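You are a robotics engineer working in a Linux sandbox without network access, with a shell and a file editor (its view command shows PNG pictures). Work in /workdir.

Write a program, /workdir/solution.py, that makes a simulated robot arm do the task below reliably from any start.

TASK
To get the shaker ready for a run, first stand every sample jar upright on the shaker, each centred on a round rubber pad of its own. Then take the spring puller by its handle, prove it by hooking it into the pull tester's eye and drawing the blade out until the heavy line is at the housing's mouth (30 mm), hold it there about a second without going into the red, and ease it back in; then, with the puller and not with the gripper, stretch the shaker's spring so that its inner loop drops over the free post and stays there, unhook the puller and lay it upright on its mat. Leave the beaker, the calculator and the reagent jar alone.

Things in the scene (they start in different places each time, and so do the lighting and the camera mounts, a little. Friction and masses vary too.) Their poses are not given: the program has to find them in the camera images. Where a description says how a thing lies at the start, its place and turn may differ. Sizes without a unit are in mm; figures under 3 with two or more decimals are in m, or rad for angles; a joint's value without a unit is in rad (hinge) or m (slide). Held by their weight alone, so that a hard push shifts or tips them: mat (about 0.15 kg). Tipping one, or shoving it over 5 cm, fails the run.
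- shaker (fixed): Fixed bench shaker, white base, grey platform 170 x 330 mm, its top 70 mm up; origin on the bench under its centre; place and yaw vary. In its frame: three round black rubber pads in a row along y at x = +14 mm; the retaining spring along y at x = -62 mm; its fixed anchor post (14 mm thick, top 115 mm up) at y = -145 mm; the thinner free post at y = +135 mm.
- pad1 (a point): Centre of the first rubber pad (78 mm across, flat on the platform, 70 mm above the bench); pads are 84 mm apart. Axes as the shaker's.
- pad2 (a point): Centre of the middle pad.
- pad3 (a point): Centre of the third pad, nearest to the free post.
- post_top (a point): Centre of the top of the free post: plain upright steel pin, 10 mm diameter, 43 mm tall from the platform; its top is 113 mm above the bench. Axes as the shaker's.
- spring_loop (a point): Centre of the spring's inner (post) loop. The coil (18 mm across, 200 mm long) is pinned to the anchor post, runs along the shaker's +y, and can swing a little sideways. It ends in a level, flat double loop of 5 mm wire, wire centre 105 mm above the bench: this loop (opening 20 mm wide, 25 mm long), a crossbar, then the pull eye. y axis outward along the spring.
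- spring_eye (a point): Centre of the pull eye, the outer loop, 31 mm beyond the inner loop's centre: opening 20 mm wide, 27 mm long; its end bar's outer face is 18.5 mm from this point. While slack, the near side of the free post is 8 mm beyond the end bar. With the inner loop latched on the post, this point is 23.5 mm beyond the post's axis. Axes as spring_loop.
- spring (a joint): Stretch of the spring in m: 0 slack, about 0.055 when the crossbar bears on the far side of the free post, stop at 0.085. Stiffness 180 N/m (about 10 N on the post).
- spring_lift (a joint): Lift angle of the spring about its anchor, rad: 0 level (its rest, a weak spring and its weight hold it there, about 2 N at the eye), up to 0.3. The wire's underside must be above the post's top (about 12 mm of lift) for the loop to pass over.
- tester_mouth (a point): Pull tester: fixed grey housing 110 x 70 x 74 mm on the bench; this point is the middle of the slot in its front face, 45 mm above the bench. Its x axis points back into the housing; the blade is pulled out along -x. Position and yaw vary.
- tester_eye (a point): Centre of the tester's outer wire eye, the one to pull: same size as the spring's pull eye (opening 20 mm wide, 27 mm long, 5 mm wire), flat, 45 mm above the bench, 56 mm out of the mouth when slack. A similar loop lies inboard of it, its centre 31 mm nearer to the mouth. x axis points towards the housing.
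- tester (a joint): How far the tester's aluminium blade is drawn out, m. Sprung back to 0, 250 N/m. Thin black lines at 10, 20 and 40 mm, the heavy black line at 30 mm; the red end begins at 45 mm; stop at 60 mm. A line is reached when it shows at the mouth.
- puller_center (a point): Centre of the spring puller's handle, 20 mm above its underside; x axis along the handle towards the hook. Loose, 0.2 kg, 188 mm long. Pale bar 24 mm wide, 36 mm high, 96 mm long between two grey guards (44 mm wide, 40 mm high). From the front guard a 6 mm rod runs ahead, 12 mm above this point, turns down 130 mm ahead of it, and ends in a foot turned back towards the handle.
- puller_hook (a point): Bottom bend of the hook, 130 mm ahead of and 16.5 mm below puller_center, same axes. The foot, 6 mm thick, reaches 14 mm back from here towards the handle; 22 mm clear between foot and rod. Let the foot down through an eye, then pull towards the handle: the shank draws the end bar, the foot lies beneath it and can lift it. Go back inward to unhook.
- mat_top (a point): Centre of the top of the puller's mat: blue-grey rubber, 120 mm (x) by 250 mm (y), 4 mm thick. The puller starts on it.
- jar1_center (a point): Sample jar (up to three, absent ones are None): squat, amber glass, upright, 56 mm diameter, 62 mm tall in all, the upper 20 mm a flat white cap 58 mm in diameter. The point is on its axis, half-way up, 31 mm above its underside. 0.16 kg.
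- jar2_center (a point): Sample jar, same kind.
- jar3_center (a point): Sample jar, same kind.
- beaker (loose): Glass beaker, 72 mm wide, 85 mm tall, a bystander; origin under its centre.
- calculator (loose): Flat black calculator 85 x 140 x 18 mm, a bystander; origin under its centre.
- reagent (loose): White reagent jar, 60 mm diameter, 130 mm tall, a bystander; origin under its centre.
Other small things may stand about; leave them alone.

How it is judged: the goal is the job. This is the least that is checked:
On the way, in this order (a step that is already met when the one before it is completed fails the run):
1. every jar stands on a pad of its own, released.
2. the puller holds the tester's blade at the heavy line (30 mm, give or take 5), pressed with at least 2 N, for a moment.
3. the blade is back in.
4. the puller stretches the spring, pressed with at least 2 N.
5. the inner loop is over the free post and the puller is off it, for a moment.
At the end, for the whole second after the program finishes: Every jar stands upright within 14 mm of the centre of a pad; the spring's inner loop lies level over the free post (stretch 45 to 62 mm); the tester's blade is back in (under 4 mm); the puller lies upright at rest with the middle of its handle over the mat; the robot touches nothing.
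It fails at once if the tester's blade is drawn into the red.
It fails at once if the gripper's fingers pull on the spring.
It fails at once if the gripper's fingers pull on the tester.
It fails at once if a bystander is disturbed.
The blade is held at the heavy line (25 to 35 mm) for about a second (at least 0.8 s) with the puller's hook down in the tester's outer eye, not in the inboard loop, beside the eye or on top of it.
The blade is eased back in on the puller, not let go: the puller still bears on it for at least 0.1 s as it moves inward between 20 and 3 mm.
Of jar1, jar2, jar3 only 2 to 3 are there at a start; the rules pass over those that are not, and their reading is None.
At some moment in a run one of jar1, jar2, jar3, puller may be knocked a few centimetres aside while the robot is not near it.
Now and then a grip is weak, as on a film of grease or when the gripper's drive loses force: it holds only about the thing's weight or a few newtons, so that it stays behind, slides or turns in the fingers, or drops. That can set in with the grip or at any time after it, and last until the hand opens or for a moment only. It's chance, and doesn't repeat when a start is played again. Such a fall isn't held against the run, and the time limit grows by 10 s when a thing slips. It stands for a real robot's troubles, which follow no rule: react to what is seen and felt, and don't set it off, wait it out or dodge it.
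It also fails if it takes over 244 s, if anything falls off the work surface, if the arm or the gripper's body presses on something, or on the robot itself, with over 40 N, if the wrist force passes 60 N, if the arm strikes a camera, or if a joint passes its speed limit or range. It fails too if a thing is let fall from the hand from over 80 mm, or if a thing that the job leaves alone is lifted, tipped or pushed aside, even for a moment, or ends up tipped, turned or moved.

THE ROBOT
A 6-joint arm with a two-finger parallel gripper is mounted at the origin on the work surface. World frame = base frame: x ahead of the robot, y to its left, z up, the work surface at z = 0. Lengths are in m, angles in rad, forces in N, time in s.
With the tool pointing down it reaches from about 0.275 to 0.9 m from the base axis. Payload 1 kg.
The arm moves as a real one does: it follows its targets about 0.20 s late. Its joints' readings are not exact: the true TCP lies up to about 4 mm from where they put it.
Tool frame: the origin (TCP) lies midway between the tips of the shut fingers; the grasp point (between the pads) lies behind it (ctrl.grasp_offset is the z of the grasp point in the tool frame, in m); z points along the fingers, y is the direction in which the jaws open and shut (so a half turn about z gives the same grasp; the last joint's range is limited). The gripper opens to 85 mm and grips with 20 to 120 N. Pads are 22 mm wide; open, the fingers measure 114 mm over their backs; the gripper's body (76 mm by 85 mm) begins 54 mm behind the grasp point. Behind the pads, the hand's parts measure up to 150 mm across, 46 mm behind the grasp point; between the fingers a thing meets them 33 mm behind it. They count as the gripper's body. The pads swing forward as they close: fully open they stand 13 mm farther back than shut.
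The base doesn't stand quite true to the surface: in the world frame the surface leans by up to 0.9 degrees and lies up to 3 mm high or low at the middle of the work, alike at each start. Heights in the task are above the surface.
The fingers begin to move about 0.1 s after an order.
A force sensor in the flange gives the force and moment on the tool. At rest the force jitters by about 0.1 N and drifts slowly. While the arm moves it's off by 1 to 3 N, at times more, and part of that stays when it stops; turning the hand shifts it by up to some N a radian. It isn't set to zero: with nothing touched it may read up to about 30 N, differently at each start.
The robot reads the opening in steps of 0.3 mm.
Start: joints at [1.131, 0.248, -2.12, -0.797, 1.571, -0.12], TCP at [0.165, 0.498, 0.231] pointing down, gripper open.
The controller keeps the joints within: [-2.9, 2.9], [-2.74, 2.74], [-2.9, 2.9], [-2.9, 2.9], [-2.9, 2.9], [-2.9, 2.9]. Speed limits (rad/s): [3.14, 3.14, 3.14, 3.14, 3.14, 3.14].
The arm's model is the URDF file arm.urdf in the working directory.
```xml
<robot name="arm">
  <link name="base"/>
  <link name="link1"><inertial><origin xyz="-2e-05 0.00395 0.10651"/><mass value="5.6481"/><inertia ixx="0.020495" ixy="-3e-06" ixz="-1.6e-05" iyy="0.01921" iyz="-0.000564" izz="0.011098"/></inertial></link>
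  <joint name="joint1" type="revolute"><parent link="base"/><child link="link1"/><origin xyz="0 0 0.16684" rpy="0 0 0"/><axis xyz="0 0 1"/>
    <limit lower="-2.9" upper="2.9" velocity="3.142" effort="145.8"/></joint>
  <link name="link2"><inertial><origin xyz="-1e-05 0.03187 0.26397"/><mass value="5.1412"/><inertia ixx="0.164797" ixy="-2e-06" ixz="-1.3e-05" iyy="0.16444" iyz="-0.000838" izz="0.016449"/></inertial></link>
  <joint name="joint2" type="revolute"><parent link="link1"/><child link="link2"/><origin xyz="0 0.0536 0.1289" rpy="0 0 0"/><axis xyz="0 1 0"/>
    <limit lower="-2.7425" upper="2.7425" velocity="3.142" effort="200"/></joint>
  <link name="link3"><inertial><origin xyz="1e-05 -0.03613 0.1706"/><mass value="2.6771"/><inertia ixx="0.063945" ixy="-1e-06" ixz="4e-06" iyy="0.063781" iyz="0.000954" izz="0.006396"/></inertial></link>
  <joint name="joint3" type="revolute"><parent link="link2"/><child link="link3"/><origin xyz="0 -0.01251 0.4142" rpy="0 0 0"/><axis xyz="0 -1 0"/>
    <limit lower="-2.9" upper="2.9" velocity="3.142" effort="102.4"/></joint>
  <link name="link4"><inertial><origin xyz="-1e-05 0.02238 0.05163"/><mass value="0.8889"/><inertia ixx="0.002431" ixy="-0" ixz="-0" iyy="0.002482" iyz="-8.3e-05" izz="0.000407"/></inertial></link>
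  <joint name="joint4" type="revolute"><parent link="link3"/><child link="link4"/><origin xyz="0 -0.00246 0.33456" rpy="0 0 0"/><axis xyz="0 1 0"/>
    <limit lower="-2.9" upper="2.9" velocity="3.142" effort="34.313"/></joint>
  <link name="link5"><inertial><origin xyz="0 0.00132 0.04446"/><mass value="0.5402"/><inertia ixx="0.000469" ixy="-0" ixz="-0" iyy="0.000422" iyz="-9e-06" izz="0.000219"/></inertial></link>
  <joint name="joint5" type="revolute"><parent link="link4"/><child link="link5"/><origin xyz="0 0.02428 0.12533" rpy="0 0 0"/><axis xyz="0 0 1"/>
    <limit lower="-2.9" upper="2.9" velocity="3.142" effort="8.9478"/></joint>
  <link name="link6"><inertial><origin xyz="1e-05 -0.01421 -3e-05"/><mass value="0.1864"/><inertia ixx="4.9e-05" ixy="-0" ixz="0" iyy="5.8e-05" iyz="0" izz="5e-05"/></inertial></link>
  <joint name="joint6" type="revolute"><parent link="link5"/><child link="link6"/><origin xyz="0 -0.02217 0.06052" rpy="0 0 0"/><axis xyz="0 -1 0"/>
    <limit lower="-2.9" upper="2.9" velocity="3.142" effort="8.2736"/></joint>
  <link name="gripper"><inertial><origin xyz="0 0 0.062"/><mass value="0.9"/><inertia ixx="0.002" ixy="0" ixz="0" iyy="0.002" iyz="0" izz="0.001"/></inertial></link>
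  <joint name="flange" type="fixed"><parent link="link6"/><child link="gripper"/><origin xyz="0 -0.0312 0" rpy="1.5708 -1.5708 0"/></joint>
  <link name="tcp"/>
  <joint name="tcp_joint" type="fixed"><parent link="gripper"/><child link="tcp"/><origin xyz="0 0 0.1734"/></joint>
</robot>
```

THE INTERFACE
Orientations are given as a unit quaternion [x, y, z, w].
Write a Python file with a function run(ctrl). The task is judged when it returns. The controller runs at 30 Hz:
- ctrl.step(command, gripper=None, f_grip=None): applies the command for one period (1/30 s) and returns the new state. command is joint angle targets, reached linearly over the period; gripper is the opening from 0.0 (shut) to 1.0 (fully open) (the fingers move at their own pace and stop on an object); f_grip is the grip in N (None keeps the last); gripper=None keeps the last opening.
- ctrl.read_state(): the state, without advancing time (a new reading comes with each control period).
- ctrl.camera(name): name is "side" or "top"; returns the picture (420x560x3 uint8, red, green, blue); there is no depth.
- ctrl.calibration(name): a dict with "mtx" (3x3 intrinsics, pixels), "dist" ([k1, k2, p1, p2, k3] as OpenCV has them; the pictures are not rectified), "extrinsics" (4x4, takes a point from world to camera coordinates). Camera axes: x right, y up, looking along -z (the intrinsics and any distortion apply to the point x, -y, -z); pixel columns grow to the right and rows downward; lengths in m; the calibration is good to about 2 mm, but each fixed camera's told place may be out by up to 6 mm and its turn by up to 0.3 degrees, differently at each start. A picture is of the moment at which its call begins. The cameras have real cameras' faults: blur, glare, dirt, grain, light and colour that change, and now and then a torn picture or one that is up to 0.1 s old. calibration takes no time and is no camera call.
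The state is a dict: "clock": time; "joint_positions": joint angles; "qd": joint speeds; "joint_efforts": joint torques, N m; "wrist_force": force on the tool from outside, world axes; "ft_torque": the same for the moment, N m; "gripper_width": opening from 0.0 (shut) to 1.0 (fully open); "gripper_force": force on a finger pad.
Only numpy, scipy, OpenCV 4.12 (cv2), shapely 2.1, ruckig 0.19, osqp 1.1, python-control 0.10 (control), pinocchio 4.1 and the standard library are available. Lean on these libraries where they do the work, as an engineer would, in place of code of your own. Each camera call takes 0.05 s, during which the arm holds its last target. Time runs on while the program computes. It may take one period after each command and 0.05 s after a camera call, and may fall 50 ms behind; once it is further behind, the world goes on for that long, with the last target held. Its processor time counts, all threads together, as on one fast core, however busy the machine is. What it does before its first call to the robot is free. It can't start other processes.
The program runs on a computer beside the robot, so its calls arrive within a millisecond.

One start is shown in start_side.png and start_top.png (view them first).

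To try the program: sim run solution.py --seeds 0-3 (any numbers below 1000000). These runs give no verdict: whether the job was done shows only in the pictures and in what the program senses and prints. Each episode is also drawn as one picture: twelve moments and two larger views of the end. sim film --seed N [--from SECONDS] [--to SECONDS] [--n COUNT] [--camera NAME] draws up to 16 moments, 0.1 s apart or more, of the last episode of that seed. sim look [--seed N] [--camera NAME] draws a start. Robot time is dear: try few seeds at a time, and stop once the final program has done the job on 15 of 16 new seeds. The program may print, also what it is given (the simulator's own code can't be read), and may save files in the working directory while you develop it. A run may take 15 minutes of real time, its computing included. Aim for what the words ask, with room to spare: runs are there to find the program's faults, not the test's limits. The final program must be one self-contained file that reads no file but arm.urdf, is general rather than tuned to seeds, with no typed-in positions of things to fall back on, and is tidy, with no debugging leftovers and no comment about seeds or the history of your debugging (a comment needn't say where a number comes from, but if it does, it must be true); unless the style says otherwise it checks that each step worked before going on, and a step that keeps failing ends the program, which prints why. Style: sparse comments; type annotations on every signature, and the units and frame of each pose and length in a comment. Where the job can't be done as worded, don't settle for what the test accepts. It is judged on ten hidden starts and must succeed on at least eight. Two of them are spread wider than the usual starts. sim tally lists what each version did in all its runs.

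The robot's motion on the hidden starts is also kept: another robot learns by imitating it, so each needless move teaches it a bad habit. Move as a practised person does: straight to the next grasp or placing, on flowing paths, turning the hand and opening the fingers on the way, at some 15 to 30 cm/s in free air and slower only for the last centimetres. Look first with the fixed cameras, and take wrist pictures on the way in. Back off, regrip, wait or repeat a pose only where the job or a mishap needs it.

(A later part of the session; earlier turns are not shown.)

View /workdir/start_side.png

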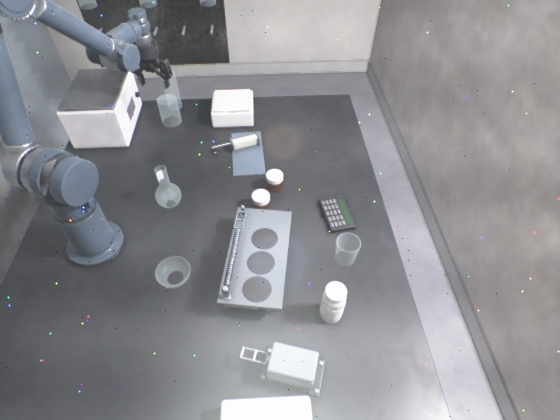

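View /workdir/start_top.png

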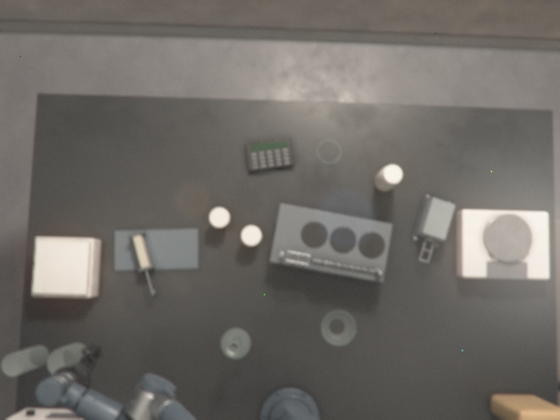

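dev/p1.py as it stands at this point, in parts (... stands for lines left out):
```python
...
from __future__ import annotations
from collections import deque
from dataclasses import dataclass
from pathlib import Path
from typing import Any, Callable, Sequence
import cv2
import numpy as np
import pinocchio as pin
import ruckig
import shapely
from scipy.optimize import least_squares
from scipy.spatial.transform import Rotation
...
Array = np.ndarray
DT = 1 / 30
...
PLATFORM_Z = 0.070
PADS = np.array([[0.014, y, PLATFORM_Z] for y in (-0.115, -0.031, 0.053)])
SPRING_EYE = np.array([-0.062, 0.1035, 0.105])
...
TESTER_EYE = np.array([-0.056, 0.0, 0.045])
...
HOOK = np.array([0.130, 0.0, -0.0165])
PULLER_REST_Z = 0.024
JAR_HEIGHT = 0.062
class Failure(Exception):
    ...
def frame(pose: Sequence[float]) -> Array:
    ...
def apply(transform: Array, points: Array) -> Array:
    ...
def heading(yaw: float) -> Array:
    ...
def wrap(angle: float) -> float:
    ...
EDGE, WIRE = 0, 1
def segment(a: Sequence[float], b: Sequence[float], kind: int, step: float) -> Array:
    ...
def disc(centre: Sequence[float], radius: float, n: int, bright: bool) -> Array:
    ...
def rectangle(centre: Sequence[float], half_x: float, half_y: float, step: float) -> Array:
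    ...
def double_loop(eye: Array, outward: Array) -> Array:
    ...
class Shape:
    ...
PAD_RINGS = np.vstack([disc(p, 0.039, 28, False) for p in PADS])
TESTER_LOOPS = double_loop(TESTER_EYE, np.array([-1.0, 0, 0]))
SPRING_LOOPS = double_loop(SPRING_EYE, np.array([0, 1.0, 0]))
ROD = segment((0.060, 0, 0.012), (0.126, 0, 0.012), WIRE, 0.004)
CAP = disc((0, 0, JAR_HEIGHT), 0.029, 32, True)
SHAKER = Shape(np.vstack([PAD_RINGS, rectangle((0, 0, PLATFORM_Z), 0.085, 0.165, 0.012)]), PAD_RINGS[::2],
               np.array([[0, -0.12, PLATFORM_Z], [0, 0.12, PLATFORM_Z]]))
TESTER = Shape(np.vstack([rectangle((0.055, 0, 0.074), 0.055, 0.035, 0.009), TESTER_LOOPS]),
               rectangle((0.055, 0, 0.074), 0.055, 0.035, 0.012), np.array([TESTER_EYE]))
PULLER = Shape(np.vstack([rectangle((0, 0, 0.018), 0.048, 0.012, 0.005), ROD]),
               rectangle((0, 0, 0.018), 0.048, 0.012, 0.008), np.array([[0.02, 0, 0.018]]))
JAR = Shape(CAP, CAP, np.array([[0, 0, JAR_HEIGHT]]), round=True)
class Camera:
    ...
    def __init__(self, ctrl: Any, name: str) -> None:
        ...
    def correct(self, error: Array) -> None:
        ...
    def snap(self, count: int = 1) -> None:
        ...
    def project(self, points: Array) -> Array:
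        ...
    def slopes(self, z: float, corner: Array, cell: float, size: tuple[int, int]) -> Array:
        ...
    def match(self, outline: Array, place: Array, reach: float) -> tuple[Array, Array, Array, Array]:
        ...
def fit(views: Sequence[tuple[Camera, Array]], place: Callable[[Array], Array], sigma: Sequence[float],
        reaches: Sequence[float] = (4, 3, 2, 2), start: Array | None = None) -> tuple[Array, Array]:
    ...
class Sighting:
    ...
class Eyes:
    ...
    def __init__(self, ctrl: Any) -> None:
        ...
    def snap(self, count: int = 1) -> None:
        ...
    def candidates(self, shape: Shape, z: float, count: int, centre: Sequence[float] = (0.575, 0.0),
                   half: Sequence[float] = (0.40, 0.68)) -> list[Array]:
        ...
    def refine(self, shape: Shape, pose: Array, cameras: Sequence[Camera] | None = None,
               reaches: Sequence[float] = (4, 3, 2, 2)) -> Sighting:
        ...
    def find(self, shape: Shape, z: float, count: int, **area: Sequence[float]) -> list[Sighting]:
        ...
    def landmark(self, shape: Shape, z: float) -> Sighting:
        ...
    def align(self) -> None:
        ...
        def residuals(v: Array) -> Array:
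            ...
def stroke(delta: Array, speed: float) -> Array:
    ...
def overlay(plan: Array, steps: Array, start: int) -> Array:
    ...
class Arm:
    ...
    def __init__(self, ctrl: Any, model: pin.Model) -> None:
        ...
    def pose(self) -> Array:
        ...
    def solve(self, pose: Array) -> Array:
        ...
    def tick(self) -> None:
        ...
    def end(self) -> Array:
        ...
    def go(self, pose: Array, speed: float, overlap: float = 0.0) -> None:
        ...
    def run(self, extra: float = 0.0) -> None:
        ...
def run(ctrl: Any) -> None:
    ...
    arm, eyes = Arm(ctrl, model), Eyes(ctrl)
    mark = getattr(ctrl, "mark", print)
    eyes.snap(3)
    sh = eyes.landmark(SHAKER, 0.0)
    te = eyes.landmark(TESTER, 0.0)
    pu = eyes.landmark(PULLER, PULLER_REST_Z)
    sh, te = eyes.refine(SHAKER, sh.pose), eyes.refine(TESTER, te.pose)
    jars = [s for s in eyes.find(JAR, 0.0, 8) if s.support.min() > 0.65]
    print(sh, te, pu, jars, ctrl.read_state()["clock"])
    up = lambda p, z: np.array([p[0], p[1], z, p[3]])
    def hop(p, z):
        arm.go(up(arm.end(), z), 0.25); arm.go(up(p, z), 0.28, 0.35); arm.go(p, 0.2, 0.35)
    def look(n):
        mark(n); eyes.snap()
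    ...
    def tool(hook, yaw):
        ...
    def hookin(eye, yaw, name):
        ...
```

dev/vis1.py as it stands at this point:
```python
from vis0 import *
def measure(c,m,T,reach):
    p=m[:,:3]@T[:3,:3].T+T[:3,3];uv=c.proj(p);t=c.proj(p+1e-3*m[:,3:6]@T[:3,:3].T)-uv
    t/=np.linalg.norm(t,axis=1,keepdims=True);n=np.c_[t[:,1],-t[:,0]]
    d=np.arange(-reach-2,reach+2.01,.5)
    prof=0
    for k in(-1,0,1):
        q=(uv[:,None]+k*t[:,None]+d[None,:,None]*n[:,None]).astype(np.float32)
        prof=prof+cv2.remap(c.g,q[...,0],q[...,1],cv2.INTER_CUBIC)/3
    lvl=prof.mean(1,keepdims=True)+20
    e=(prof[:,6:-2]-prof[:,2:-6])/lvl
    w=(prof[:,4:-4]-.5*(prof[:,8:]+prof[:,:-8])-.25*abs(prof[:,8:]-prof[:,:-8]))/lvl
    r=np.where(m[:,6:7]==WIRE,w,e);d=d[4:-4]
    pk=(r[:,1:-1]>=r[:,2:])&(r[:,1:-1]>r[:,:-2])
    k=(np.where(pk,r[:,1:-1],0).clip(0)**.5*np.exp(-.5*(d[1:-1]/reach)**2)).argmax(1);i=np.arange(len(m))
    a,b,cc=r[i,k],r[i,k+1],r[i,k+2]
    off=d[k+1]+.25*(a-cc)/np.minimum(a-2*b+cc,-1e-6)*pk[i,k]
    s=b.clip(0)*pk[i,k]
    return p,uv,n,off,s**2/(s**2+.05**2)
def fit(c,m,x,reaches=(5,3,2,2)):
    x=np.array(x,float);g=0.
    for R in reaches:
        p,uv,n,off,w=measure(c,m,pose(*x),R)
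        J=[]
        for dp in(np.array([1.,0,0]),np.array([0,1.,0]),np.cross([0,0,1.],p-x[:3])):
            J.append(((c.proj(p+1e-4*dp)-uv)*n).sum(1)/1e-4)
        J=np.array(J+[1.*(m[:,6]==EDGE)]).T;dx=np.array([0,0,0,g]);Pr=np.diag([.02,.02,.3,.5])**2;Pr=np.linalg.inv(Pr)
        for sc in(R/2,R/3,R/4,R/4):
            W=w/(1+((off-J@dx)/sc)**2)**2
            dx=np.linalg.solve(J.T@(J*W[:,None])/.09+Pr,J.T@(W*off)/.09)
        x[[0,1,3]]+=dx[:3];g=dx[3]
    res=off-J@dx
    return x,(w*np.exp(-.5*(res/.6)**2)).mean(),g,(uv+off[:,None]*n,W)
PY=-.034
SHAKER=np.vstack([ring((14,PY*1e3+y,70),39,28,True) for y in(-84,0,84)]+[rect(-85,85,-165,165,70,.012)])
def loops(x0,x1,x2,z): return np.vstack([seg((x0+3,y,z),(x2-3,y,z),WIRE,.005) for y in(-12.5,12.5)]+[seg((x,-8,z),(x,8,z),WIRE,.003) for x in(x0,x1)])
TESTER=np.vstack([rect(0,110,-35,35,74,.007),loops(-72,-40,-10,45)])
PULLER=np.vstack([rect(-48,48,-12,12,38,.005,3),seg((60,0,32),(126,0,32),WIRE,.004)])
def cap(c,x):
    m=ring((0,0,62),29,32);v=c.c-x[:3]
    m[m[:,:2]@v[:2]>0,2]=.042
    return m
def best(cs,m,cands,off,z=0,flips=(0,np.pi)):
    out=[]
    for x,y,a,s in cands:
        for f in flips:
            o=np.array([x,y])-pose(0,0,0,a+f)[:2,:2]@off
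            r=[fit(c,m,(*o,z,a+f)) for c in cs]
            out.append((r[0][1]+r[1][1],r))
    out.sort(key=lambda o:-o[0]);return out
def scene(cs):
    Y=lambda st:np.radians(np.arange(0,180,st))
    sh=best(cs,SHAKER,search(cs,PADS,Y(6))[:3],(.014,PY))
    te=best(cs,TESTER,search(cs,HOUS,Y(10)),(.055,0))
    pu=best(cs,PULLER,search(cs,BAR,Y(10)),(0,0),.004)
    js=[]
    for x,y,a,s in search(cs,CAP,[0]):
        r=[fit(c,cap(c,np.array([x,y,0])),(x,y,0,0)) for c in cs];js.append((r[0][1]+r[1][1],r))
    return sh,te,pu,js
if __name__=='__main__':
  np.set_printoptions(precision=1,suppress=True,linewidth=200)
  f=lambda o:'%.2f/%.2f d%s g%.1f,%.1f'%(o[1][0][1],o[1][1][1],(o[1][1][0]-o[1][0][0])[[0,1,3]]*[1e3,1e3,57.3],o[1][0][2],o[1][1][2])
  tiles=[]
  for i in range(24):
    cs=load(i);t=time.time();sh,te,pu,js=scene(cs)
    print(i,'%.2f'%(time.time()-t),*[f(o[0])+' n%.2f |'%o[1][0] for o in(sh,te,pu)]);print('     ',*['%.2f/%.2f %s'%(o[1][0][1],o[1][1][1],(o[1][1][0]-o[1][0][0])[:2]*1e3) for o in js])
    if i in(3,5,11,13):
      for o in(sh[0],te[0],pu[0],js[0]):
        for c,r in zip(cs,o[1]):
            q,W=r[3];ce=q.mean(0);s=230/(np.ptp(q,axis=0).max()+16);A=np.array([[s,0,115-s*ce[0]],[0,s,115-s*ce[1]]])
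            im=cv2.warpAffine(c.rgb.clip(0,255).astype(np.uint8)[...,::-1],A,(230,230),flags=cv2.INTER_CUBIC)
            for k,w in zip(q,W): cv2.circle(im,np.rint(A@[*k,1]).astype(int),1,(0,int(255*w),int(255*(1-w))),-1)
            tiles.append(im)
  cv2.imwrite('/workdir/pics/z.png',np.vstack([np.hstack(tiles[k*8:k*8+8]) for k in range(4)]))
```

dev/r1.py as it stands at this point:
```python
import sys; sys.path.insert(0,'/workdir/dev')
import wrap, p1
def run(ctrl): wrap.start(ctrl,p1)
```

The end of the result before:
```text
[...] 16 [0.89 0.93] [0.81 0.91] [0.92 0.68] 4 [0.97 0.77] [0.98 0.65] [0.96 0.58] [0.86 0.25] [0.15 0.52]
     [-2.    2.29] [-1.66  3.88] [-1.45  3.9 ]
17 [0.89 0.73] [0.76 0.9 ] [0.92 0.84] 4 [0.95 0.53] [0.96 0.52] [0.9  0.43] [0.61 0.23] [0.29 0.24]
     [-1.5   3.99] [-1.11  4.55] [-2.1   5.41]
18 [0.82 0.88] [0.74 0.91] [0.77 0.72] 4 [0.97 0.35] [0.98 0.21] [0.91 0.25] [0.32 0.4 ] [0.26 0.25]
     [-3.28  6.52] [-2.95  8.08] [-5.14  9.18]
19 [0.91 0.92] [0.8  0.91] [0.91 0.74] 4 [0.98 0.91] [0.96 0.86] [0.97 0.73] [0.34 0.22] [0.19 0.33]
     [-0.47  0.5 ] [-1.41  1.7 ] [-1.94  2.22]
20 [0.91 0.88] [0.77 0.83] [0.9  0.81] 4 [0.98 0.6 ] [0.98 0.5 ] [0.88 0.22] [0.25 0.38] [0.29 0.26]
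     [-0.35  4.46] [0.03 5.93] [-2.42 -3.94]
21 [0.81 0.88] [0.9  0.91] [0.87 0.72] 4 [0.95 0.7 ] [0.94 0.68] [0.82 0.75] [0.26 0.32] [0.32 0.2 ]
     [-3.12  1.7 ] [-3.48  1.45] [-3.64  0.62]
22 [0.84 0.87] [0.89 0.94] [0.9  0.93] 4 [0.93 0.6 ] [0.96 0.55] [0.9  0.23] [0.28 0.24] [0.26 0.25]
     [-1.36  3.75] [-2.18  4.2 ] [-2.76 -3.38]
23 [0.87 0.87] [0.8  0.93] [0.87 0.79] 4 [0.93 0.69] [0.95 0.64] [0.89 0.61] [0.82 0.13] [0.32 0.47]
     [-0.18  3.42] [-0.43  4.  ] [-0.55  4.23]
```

```bash
cd /workdir; python3 - <<'E'
s=open('dev/p1.py').read()
s=s.replace("jars = [s for s in eyes.find(JAR, 0.0, 8) if s.support.min() > 0.65]","""jars = []
    for c in eyes.candidates(JAR, 0.0, 7):
        a, b = (eyes.refine(JAR, c, [cam], (5, 3, 2, 2)) for cam in eyes.cameras)
        if a.support[0] > 0.75 and b.support[0] > 0.55: jars.append(a)""")
open('dev/p1.py','w').write(s)
E
time sim run dev/r1.py --seeds 0-3
```

```text
seed 0: ran (73.77 s, 0.27 s of it while the program computed)
  peaks (forces smoothed over 0.04 s; joint_speed as a share of its limit): {'wrist_N': 11.38, 'joint_speed': 0.46}
  printed:
    Sighting(pose=array([ 0.6592, -0.1085,  0.    , -0.5478]), support=array([0.9031, 0.842 ])) Sighting(pose=array([ 0.5935, -0.389 ,  0.    , -0.3652]), support=array([0.8597, 0.9579])) Sighting(pose=array([0.4432, 0.345 , 0.024 , 2.822 ]), support=array([0.8973, 0.8738])) [Sighting(pose=array([0.6476, 0.1984, 0.    , 0.    ]), support=array([0.9604])), Sighting(pose=array([0.6306, 0.332 , 0.    , 0.    ]), support=array([0.9163])), Sighting(pose=array([0.5454, 0.2705, 0.    , 0.    ]), support=array([0.9408]))] 0.5667
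    touch [ 0.6113 -0.2141  0.0928  1.0232] [ 0.6113 -0.214   0.0904  1.023 ]
    touch [ 0.6552 -0.1421  0.0956  1.0229] [ 0.655  -0.1423  0.0932  1.023 ]
    touch [ 0.6988 -0.0706  0.0956  1.0232] [ 0.6988 -0.0705  0.0932  1.023 ]
    log /workdir/data/r22360969.pkl
seed 1: ran (72.11 s, 0.28 s of it while the program computed)
  peaks (forces smoothed over 0.04 s; joint_speed as a share of its limit): {'wrist_N': 13.29, 'joint_speed': 0.53}
  printed:
    Sighting(pose=array([ 0.5227, -0.0429,  0.    , -0.1391]), support=array([0.8734, 0.9086])) Sighting(pose=array([ 0.4813, -0.3927,  0.    , -0.2778]), support=array([0.7185, 0.8958])) Sighting(pose=array([ 0.4084,  0.3553,  0.024 , -3.1868]), support=array([0.8704, 0.8485])) [Sighting(pose=array([0.5906, 0.1989, 0.    , 0.    ]), support=array([0.9672])), Sighting(pose=array([0.5317, 0.3552, 0.    , 0.    ]), support=array([0.935])), Sighting(pose=array([0.6195, 0.2887, 0.    , 0.    ]), support=array([0.9278]))] 0.575
    touch [ 0.5207 -0.1589  0.0928  1.4318] [ 0.5207 -0.1587  0.0904  1.4317]
    touch [ 0.5324 -0.0756  0.0935  1.4318] [ 0.5323 -0.0755  0.0912  1.4317]
    touch [0.544  0.0075 0.0933 1.4317] [0.544  0.0077 0.0908 1.4317]
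    log /workdir/data/r22364177.pkl
seed 2: ran (67.5 s, 0.27 s of it while the program computed)
  peaks (forces smoothed over 0.04 s; joint_speed as a share of its limit): {'wrist_N': 11.95, 'joint_speed': 0.46}
  printed:
    Sighting(pose=array([ 0.5066, -0.0806,  0.    , -0.1131]), support=array([0.8509, 0.7669])) Sighting(pose=array([ 0.5677, -0.3723,  0.    , -0.1523]), support=array([0.8649, 0.9406])) Sighting(pose=array([ 0.4306,  0.3953,  0.024 , -3.111 ]), support=array([0.9361, 0.9069])) [Sighting(pose=array([0.5047, 0.1516, 0.    , 0.    ]), support=array([0.9798])), Sighting(pose=array([0.5583, 0.2821, 0.    , 0.    ]), support=array([0.9854])), Sighting(pose=array([0.6811, 0.1901, 0.    , 0.    ]), support=array([0.9636]))] 0.5667
    touch [ 0.5076 -0.1967  0.0936  1.4578] [ 0.5076 -0.1964  0.0912  1.4576]
    touch [ 0.5171 -0.113   0.0866  1.4576] [ 0.517  -0.113   0.085   1.4576]
    touch [ 0.5266 -0.0296  0.0924  1.4575] [ 0.5265 -0.0295  0.09    1.4576]
    blocked tester
    log /workdir/data/r22364589.pkl
seed 3: ran (72.22 s, 0.28 s of it while the program computed)
  peaks (forces smoothed over 0.04 s; joint_speed as a share of its limit): {'wrist_N': 13.91, 'joint_speed': 0.44}
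  printed:
    Sighting(pose=array([ 0.5176, -0.0714,  0.    ,  0.0365]), support=array([0.8242, 0.8726])) Sighting(pose=array([ 0.5777, -0.3685,  0.    , -0.0852]), support=array([0.845 , 0.9245])) Sighting(pose=array([ 0.5162,  0.4412,  0.024 , -2.8238]), support=array([0.8649, 0.6557])) [Sighting(pose=array([0.5951, 0.1626, 0.    , 0.    ]), support=array([0.9838])), Sighting(pose=array([0.4784, 0.2224, 0.    , 0.    ]), support=array([0.9637])), Sighting(pose=array([0.6827, 0.1994, 0.    , 0.    ]), support=array([0.973]))] 0.5833
    touch [ 0.5359 -0.186   0.0928  1.6075] [ 0.5358 -0.1858  0.0904  1.6073]
    touch [ 0.5328 -0.1021  0.0944  1.6073] [ 0.5327 -0.1018  0.092   1.6073]
    touch [ 0.5297 -0.018   0.0925  1.6073] [ 0.5296 -0.0179  0.09    1.6073]
    log /workdir/data/r22359576.pkl
seed 0 drawn, picture: /workdir/pics/film_32_0.png
seed 1 drawn, picture: /workdir/pics/film_32_1.png
seed 2 drawn, picture: /workdir/pics/film_32_2.png
seed 3 drawn, picture: /workdir/pics/film_32_3.png
4 run

real	1m21.157s
user	0m0.024s
sys	0m0.007s
```

View /workdir/pics/film_32_2.png

```bash
cd /workdir; cat > dev/lg.py <<'E'
import sys,pickle,numpy as np,cv2,pinocchio as pin
import matplotlib;matplotlib.use('Agg');import matplotlib.pyplot as plt
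np.set_printoptions(precision=4,suppress=True,linewidth=200)
m=pin.buildModelFromUrdf('/workdir/arm.urdf');dd=m.createData();fid=m.getFrameId('tcp')
def fk(q):
    pin.framesForwardKinematics(m,dd,np.array(q));return dd.oMf[fid].homogeneous.copy()
def load(n):
    d=pickle.load(open(f'/workdir/data/r{n}.pkl','rb'));S=d['steps']
    g=lambda k:np.array([s[3][k] for s in S])
    d.update(t=g('clock'),q=g('joint_positions'),F=g('wrist_force'),M=g('ft_torque'),w=g('gripper_width'),gf=g('gripper_force'),qc=np.array([s[0] for s in S]))
    d['T']=np.array([fk(q) for q in d['q']]);d['Tc']=np.array([fk(q) for q in d['qc']]);d['p']=d['T'][:,:3,3];d['pc']=d['Tc'][:,:3,3]
    return d
def plot(d,a=0,b=999,out='/workdir/pics/z.png'):
    k=(d['t']>a)&(d['t']<b);t=d['t'][k];f,ax=plt.subplots(5,1,figsize=(18,12),sharex=True)
    ax[0].plot(t,d['p'][k,2]);ax[0].plot(t,d['pc'][k,2],':');ax[0].plot(t[1:],np.linalg.norm(np.diff(d['p'][k],axis=0),axis=1)/np.diff(t),'k',lw=.6)
    ax[1].plot(t,d['F'][k]-d['F'][0]);ax[1].set_ylim(-14,14);ax[2].plot(t,d['M'][k]-d['M'][0]);ax[3].plot(t,d['w'][k]*85);ax[3].plot(t,d['gf'][k])
    ax[4].plot(t[6:],(d['p'][k][6:]-d['pc'][k][:-6])*1e3);ax[4].set_ylim(-4,4)
    for n,i,_ in d['marks']:
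        x=d['t'][min(i,len(d['t'])-1)]
        if a<x<b:
            ax[0].text(x,.25,n,rotation=90,fontsize=8)
            for y in ax:y.axvline(x,c='gray',lw=.4)
    for y in ax:y.grid()
    plt.tight_layout();plt.savefig(out,dpi=95)
if __name__=='__main__': plot(load(sys.argv[1]),*map(float,sys.argv[2:4]))
E
python3 dev/lg.py 22360969
```

View /workdir/pics/z.png

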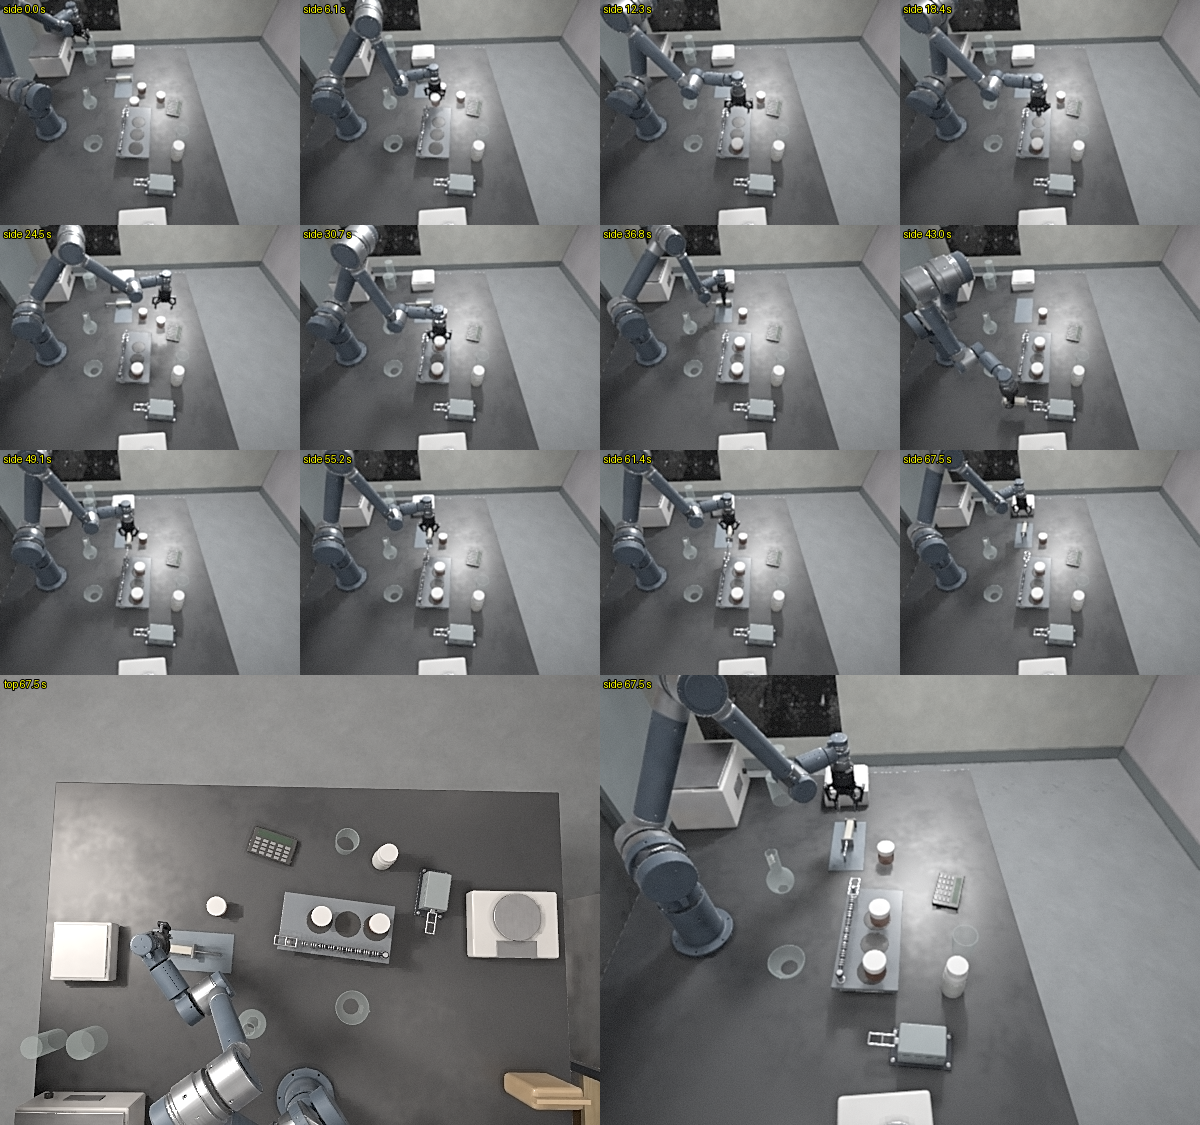

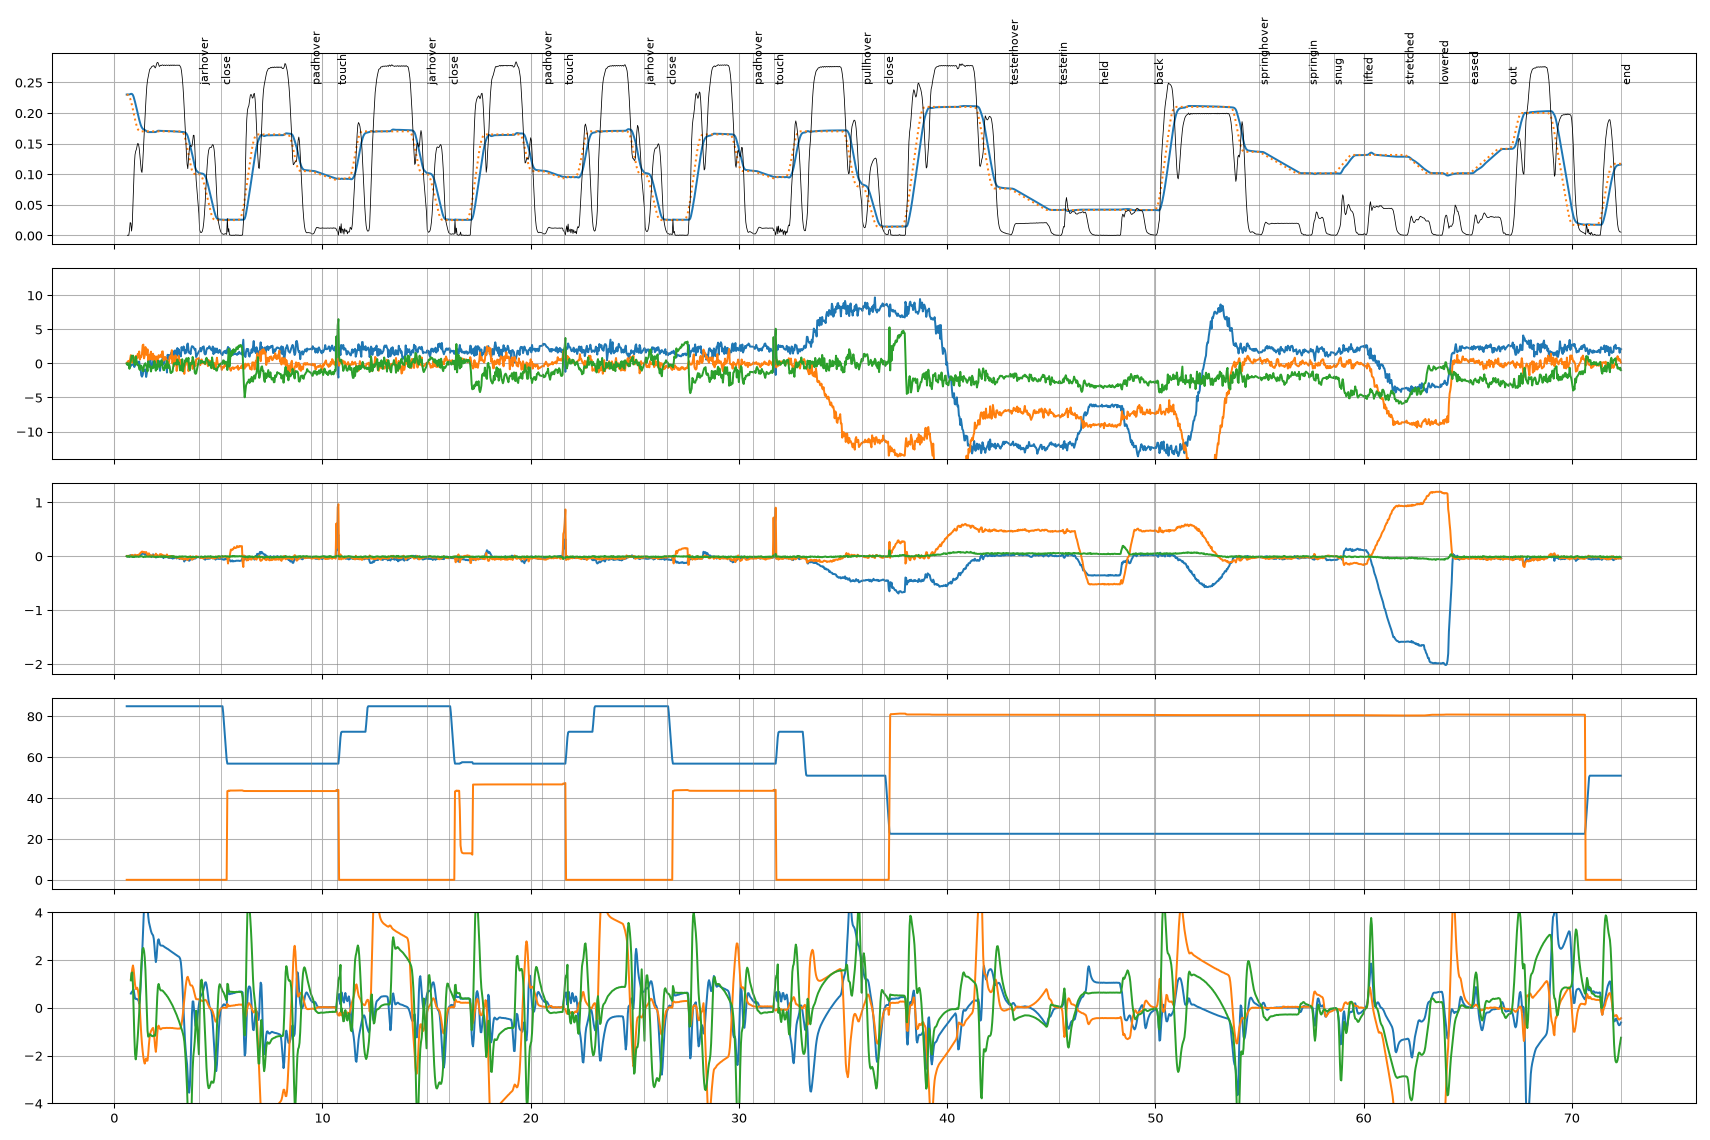

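```bash
cd /workdir; cat > dev/v.py <<'E'
import sys;sys.path.insert(0,'/workdir/dev')
from lg import *
from p1 import Camera
class C:
    def __init__(s,d): s.d=d
    def calibration(s,n): return s.d['cal'][n]
def crop(d,pi,pt,half=32,size=230):
    n,i,im=d['pics'][pi];c=Camera(C(d),n);u=c.project(np.array(pt));im=cv2.remap(im,*c.maps,cv2.INTER_CUBIC)
    s=size/2/half;return cv2.warpAffine(im[...,::-1],np.array([[s,0,size/2-s*u[0]],[0,s,size/2-s*u[1]]]),(size,size),flags=cv2.INTER_CUBIC)
if __name__=='__main__':
  rows=[]
  for r in(22360969,22364177,22364589,22359576):
    d=load(r);row=[]
    for want in sys.argv[1:]:
        ms=[m for m in d['marks'] if m[0]==want] or [m for m in d['marks'] if m[0]=='testerblocked']
        n,i,pi=ms[-1];T=d['T'][i-1];pt=T[:3,3]-(.09*T[:3,0] if want[:3] not in('jar','pad','pul') else np.array([0,0,.03]))
        row+=[crop(d,pi+k,pt,36,310) for k in(0,1)]
    rows.append(np.hstack(row))
  cv2.imwrite('/workdir/pics/z.png',np.vstack(rows))
E
python3 dev/v.py testerhover held springhover; cp pics/z.png pics/z1.png; python3 dev/v.py jarhover pullhover stretched; cp pics/z.png pics/z2.png
python3 - <<'E'
import sys;sys.path.insert(0,'/workdir/dev')
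from lg import *
f,ax=plt.subplots(4,2,figsize=(18,10))
for a,r in zip(ax,(22360969,22364177,22364589,22359576)):
    d=load(r);a[0].plot(d['t'],d['w']*85);a[0].plot(d['t'],d['gf'])
    R=d['T'][:,:3,:3];Mt=np.einsum('nji,nj->ni',R,d['M']);Ft=np.einsum('nji,nj->ni',R,d['F'])
    a[1].plot(d['t'],Mt-Mt[:5].mean(0));a[1].plot(d['t'],(Ft[:,2]-Ft[:5,2].mean())/10,'k',lw=.4);a[1].set_ylim(-.6,.6);a[1].grid()
plt.tight_layout();plt.savefig('pics/z.png',dpi=100)
E
```

View /workdir/pics/z1.png

View /workdir/pics/z2.png

View /workdir/pics/z.png

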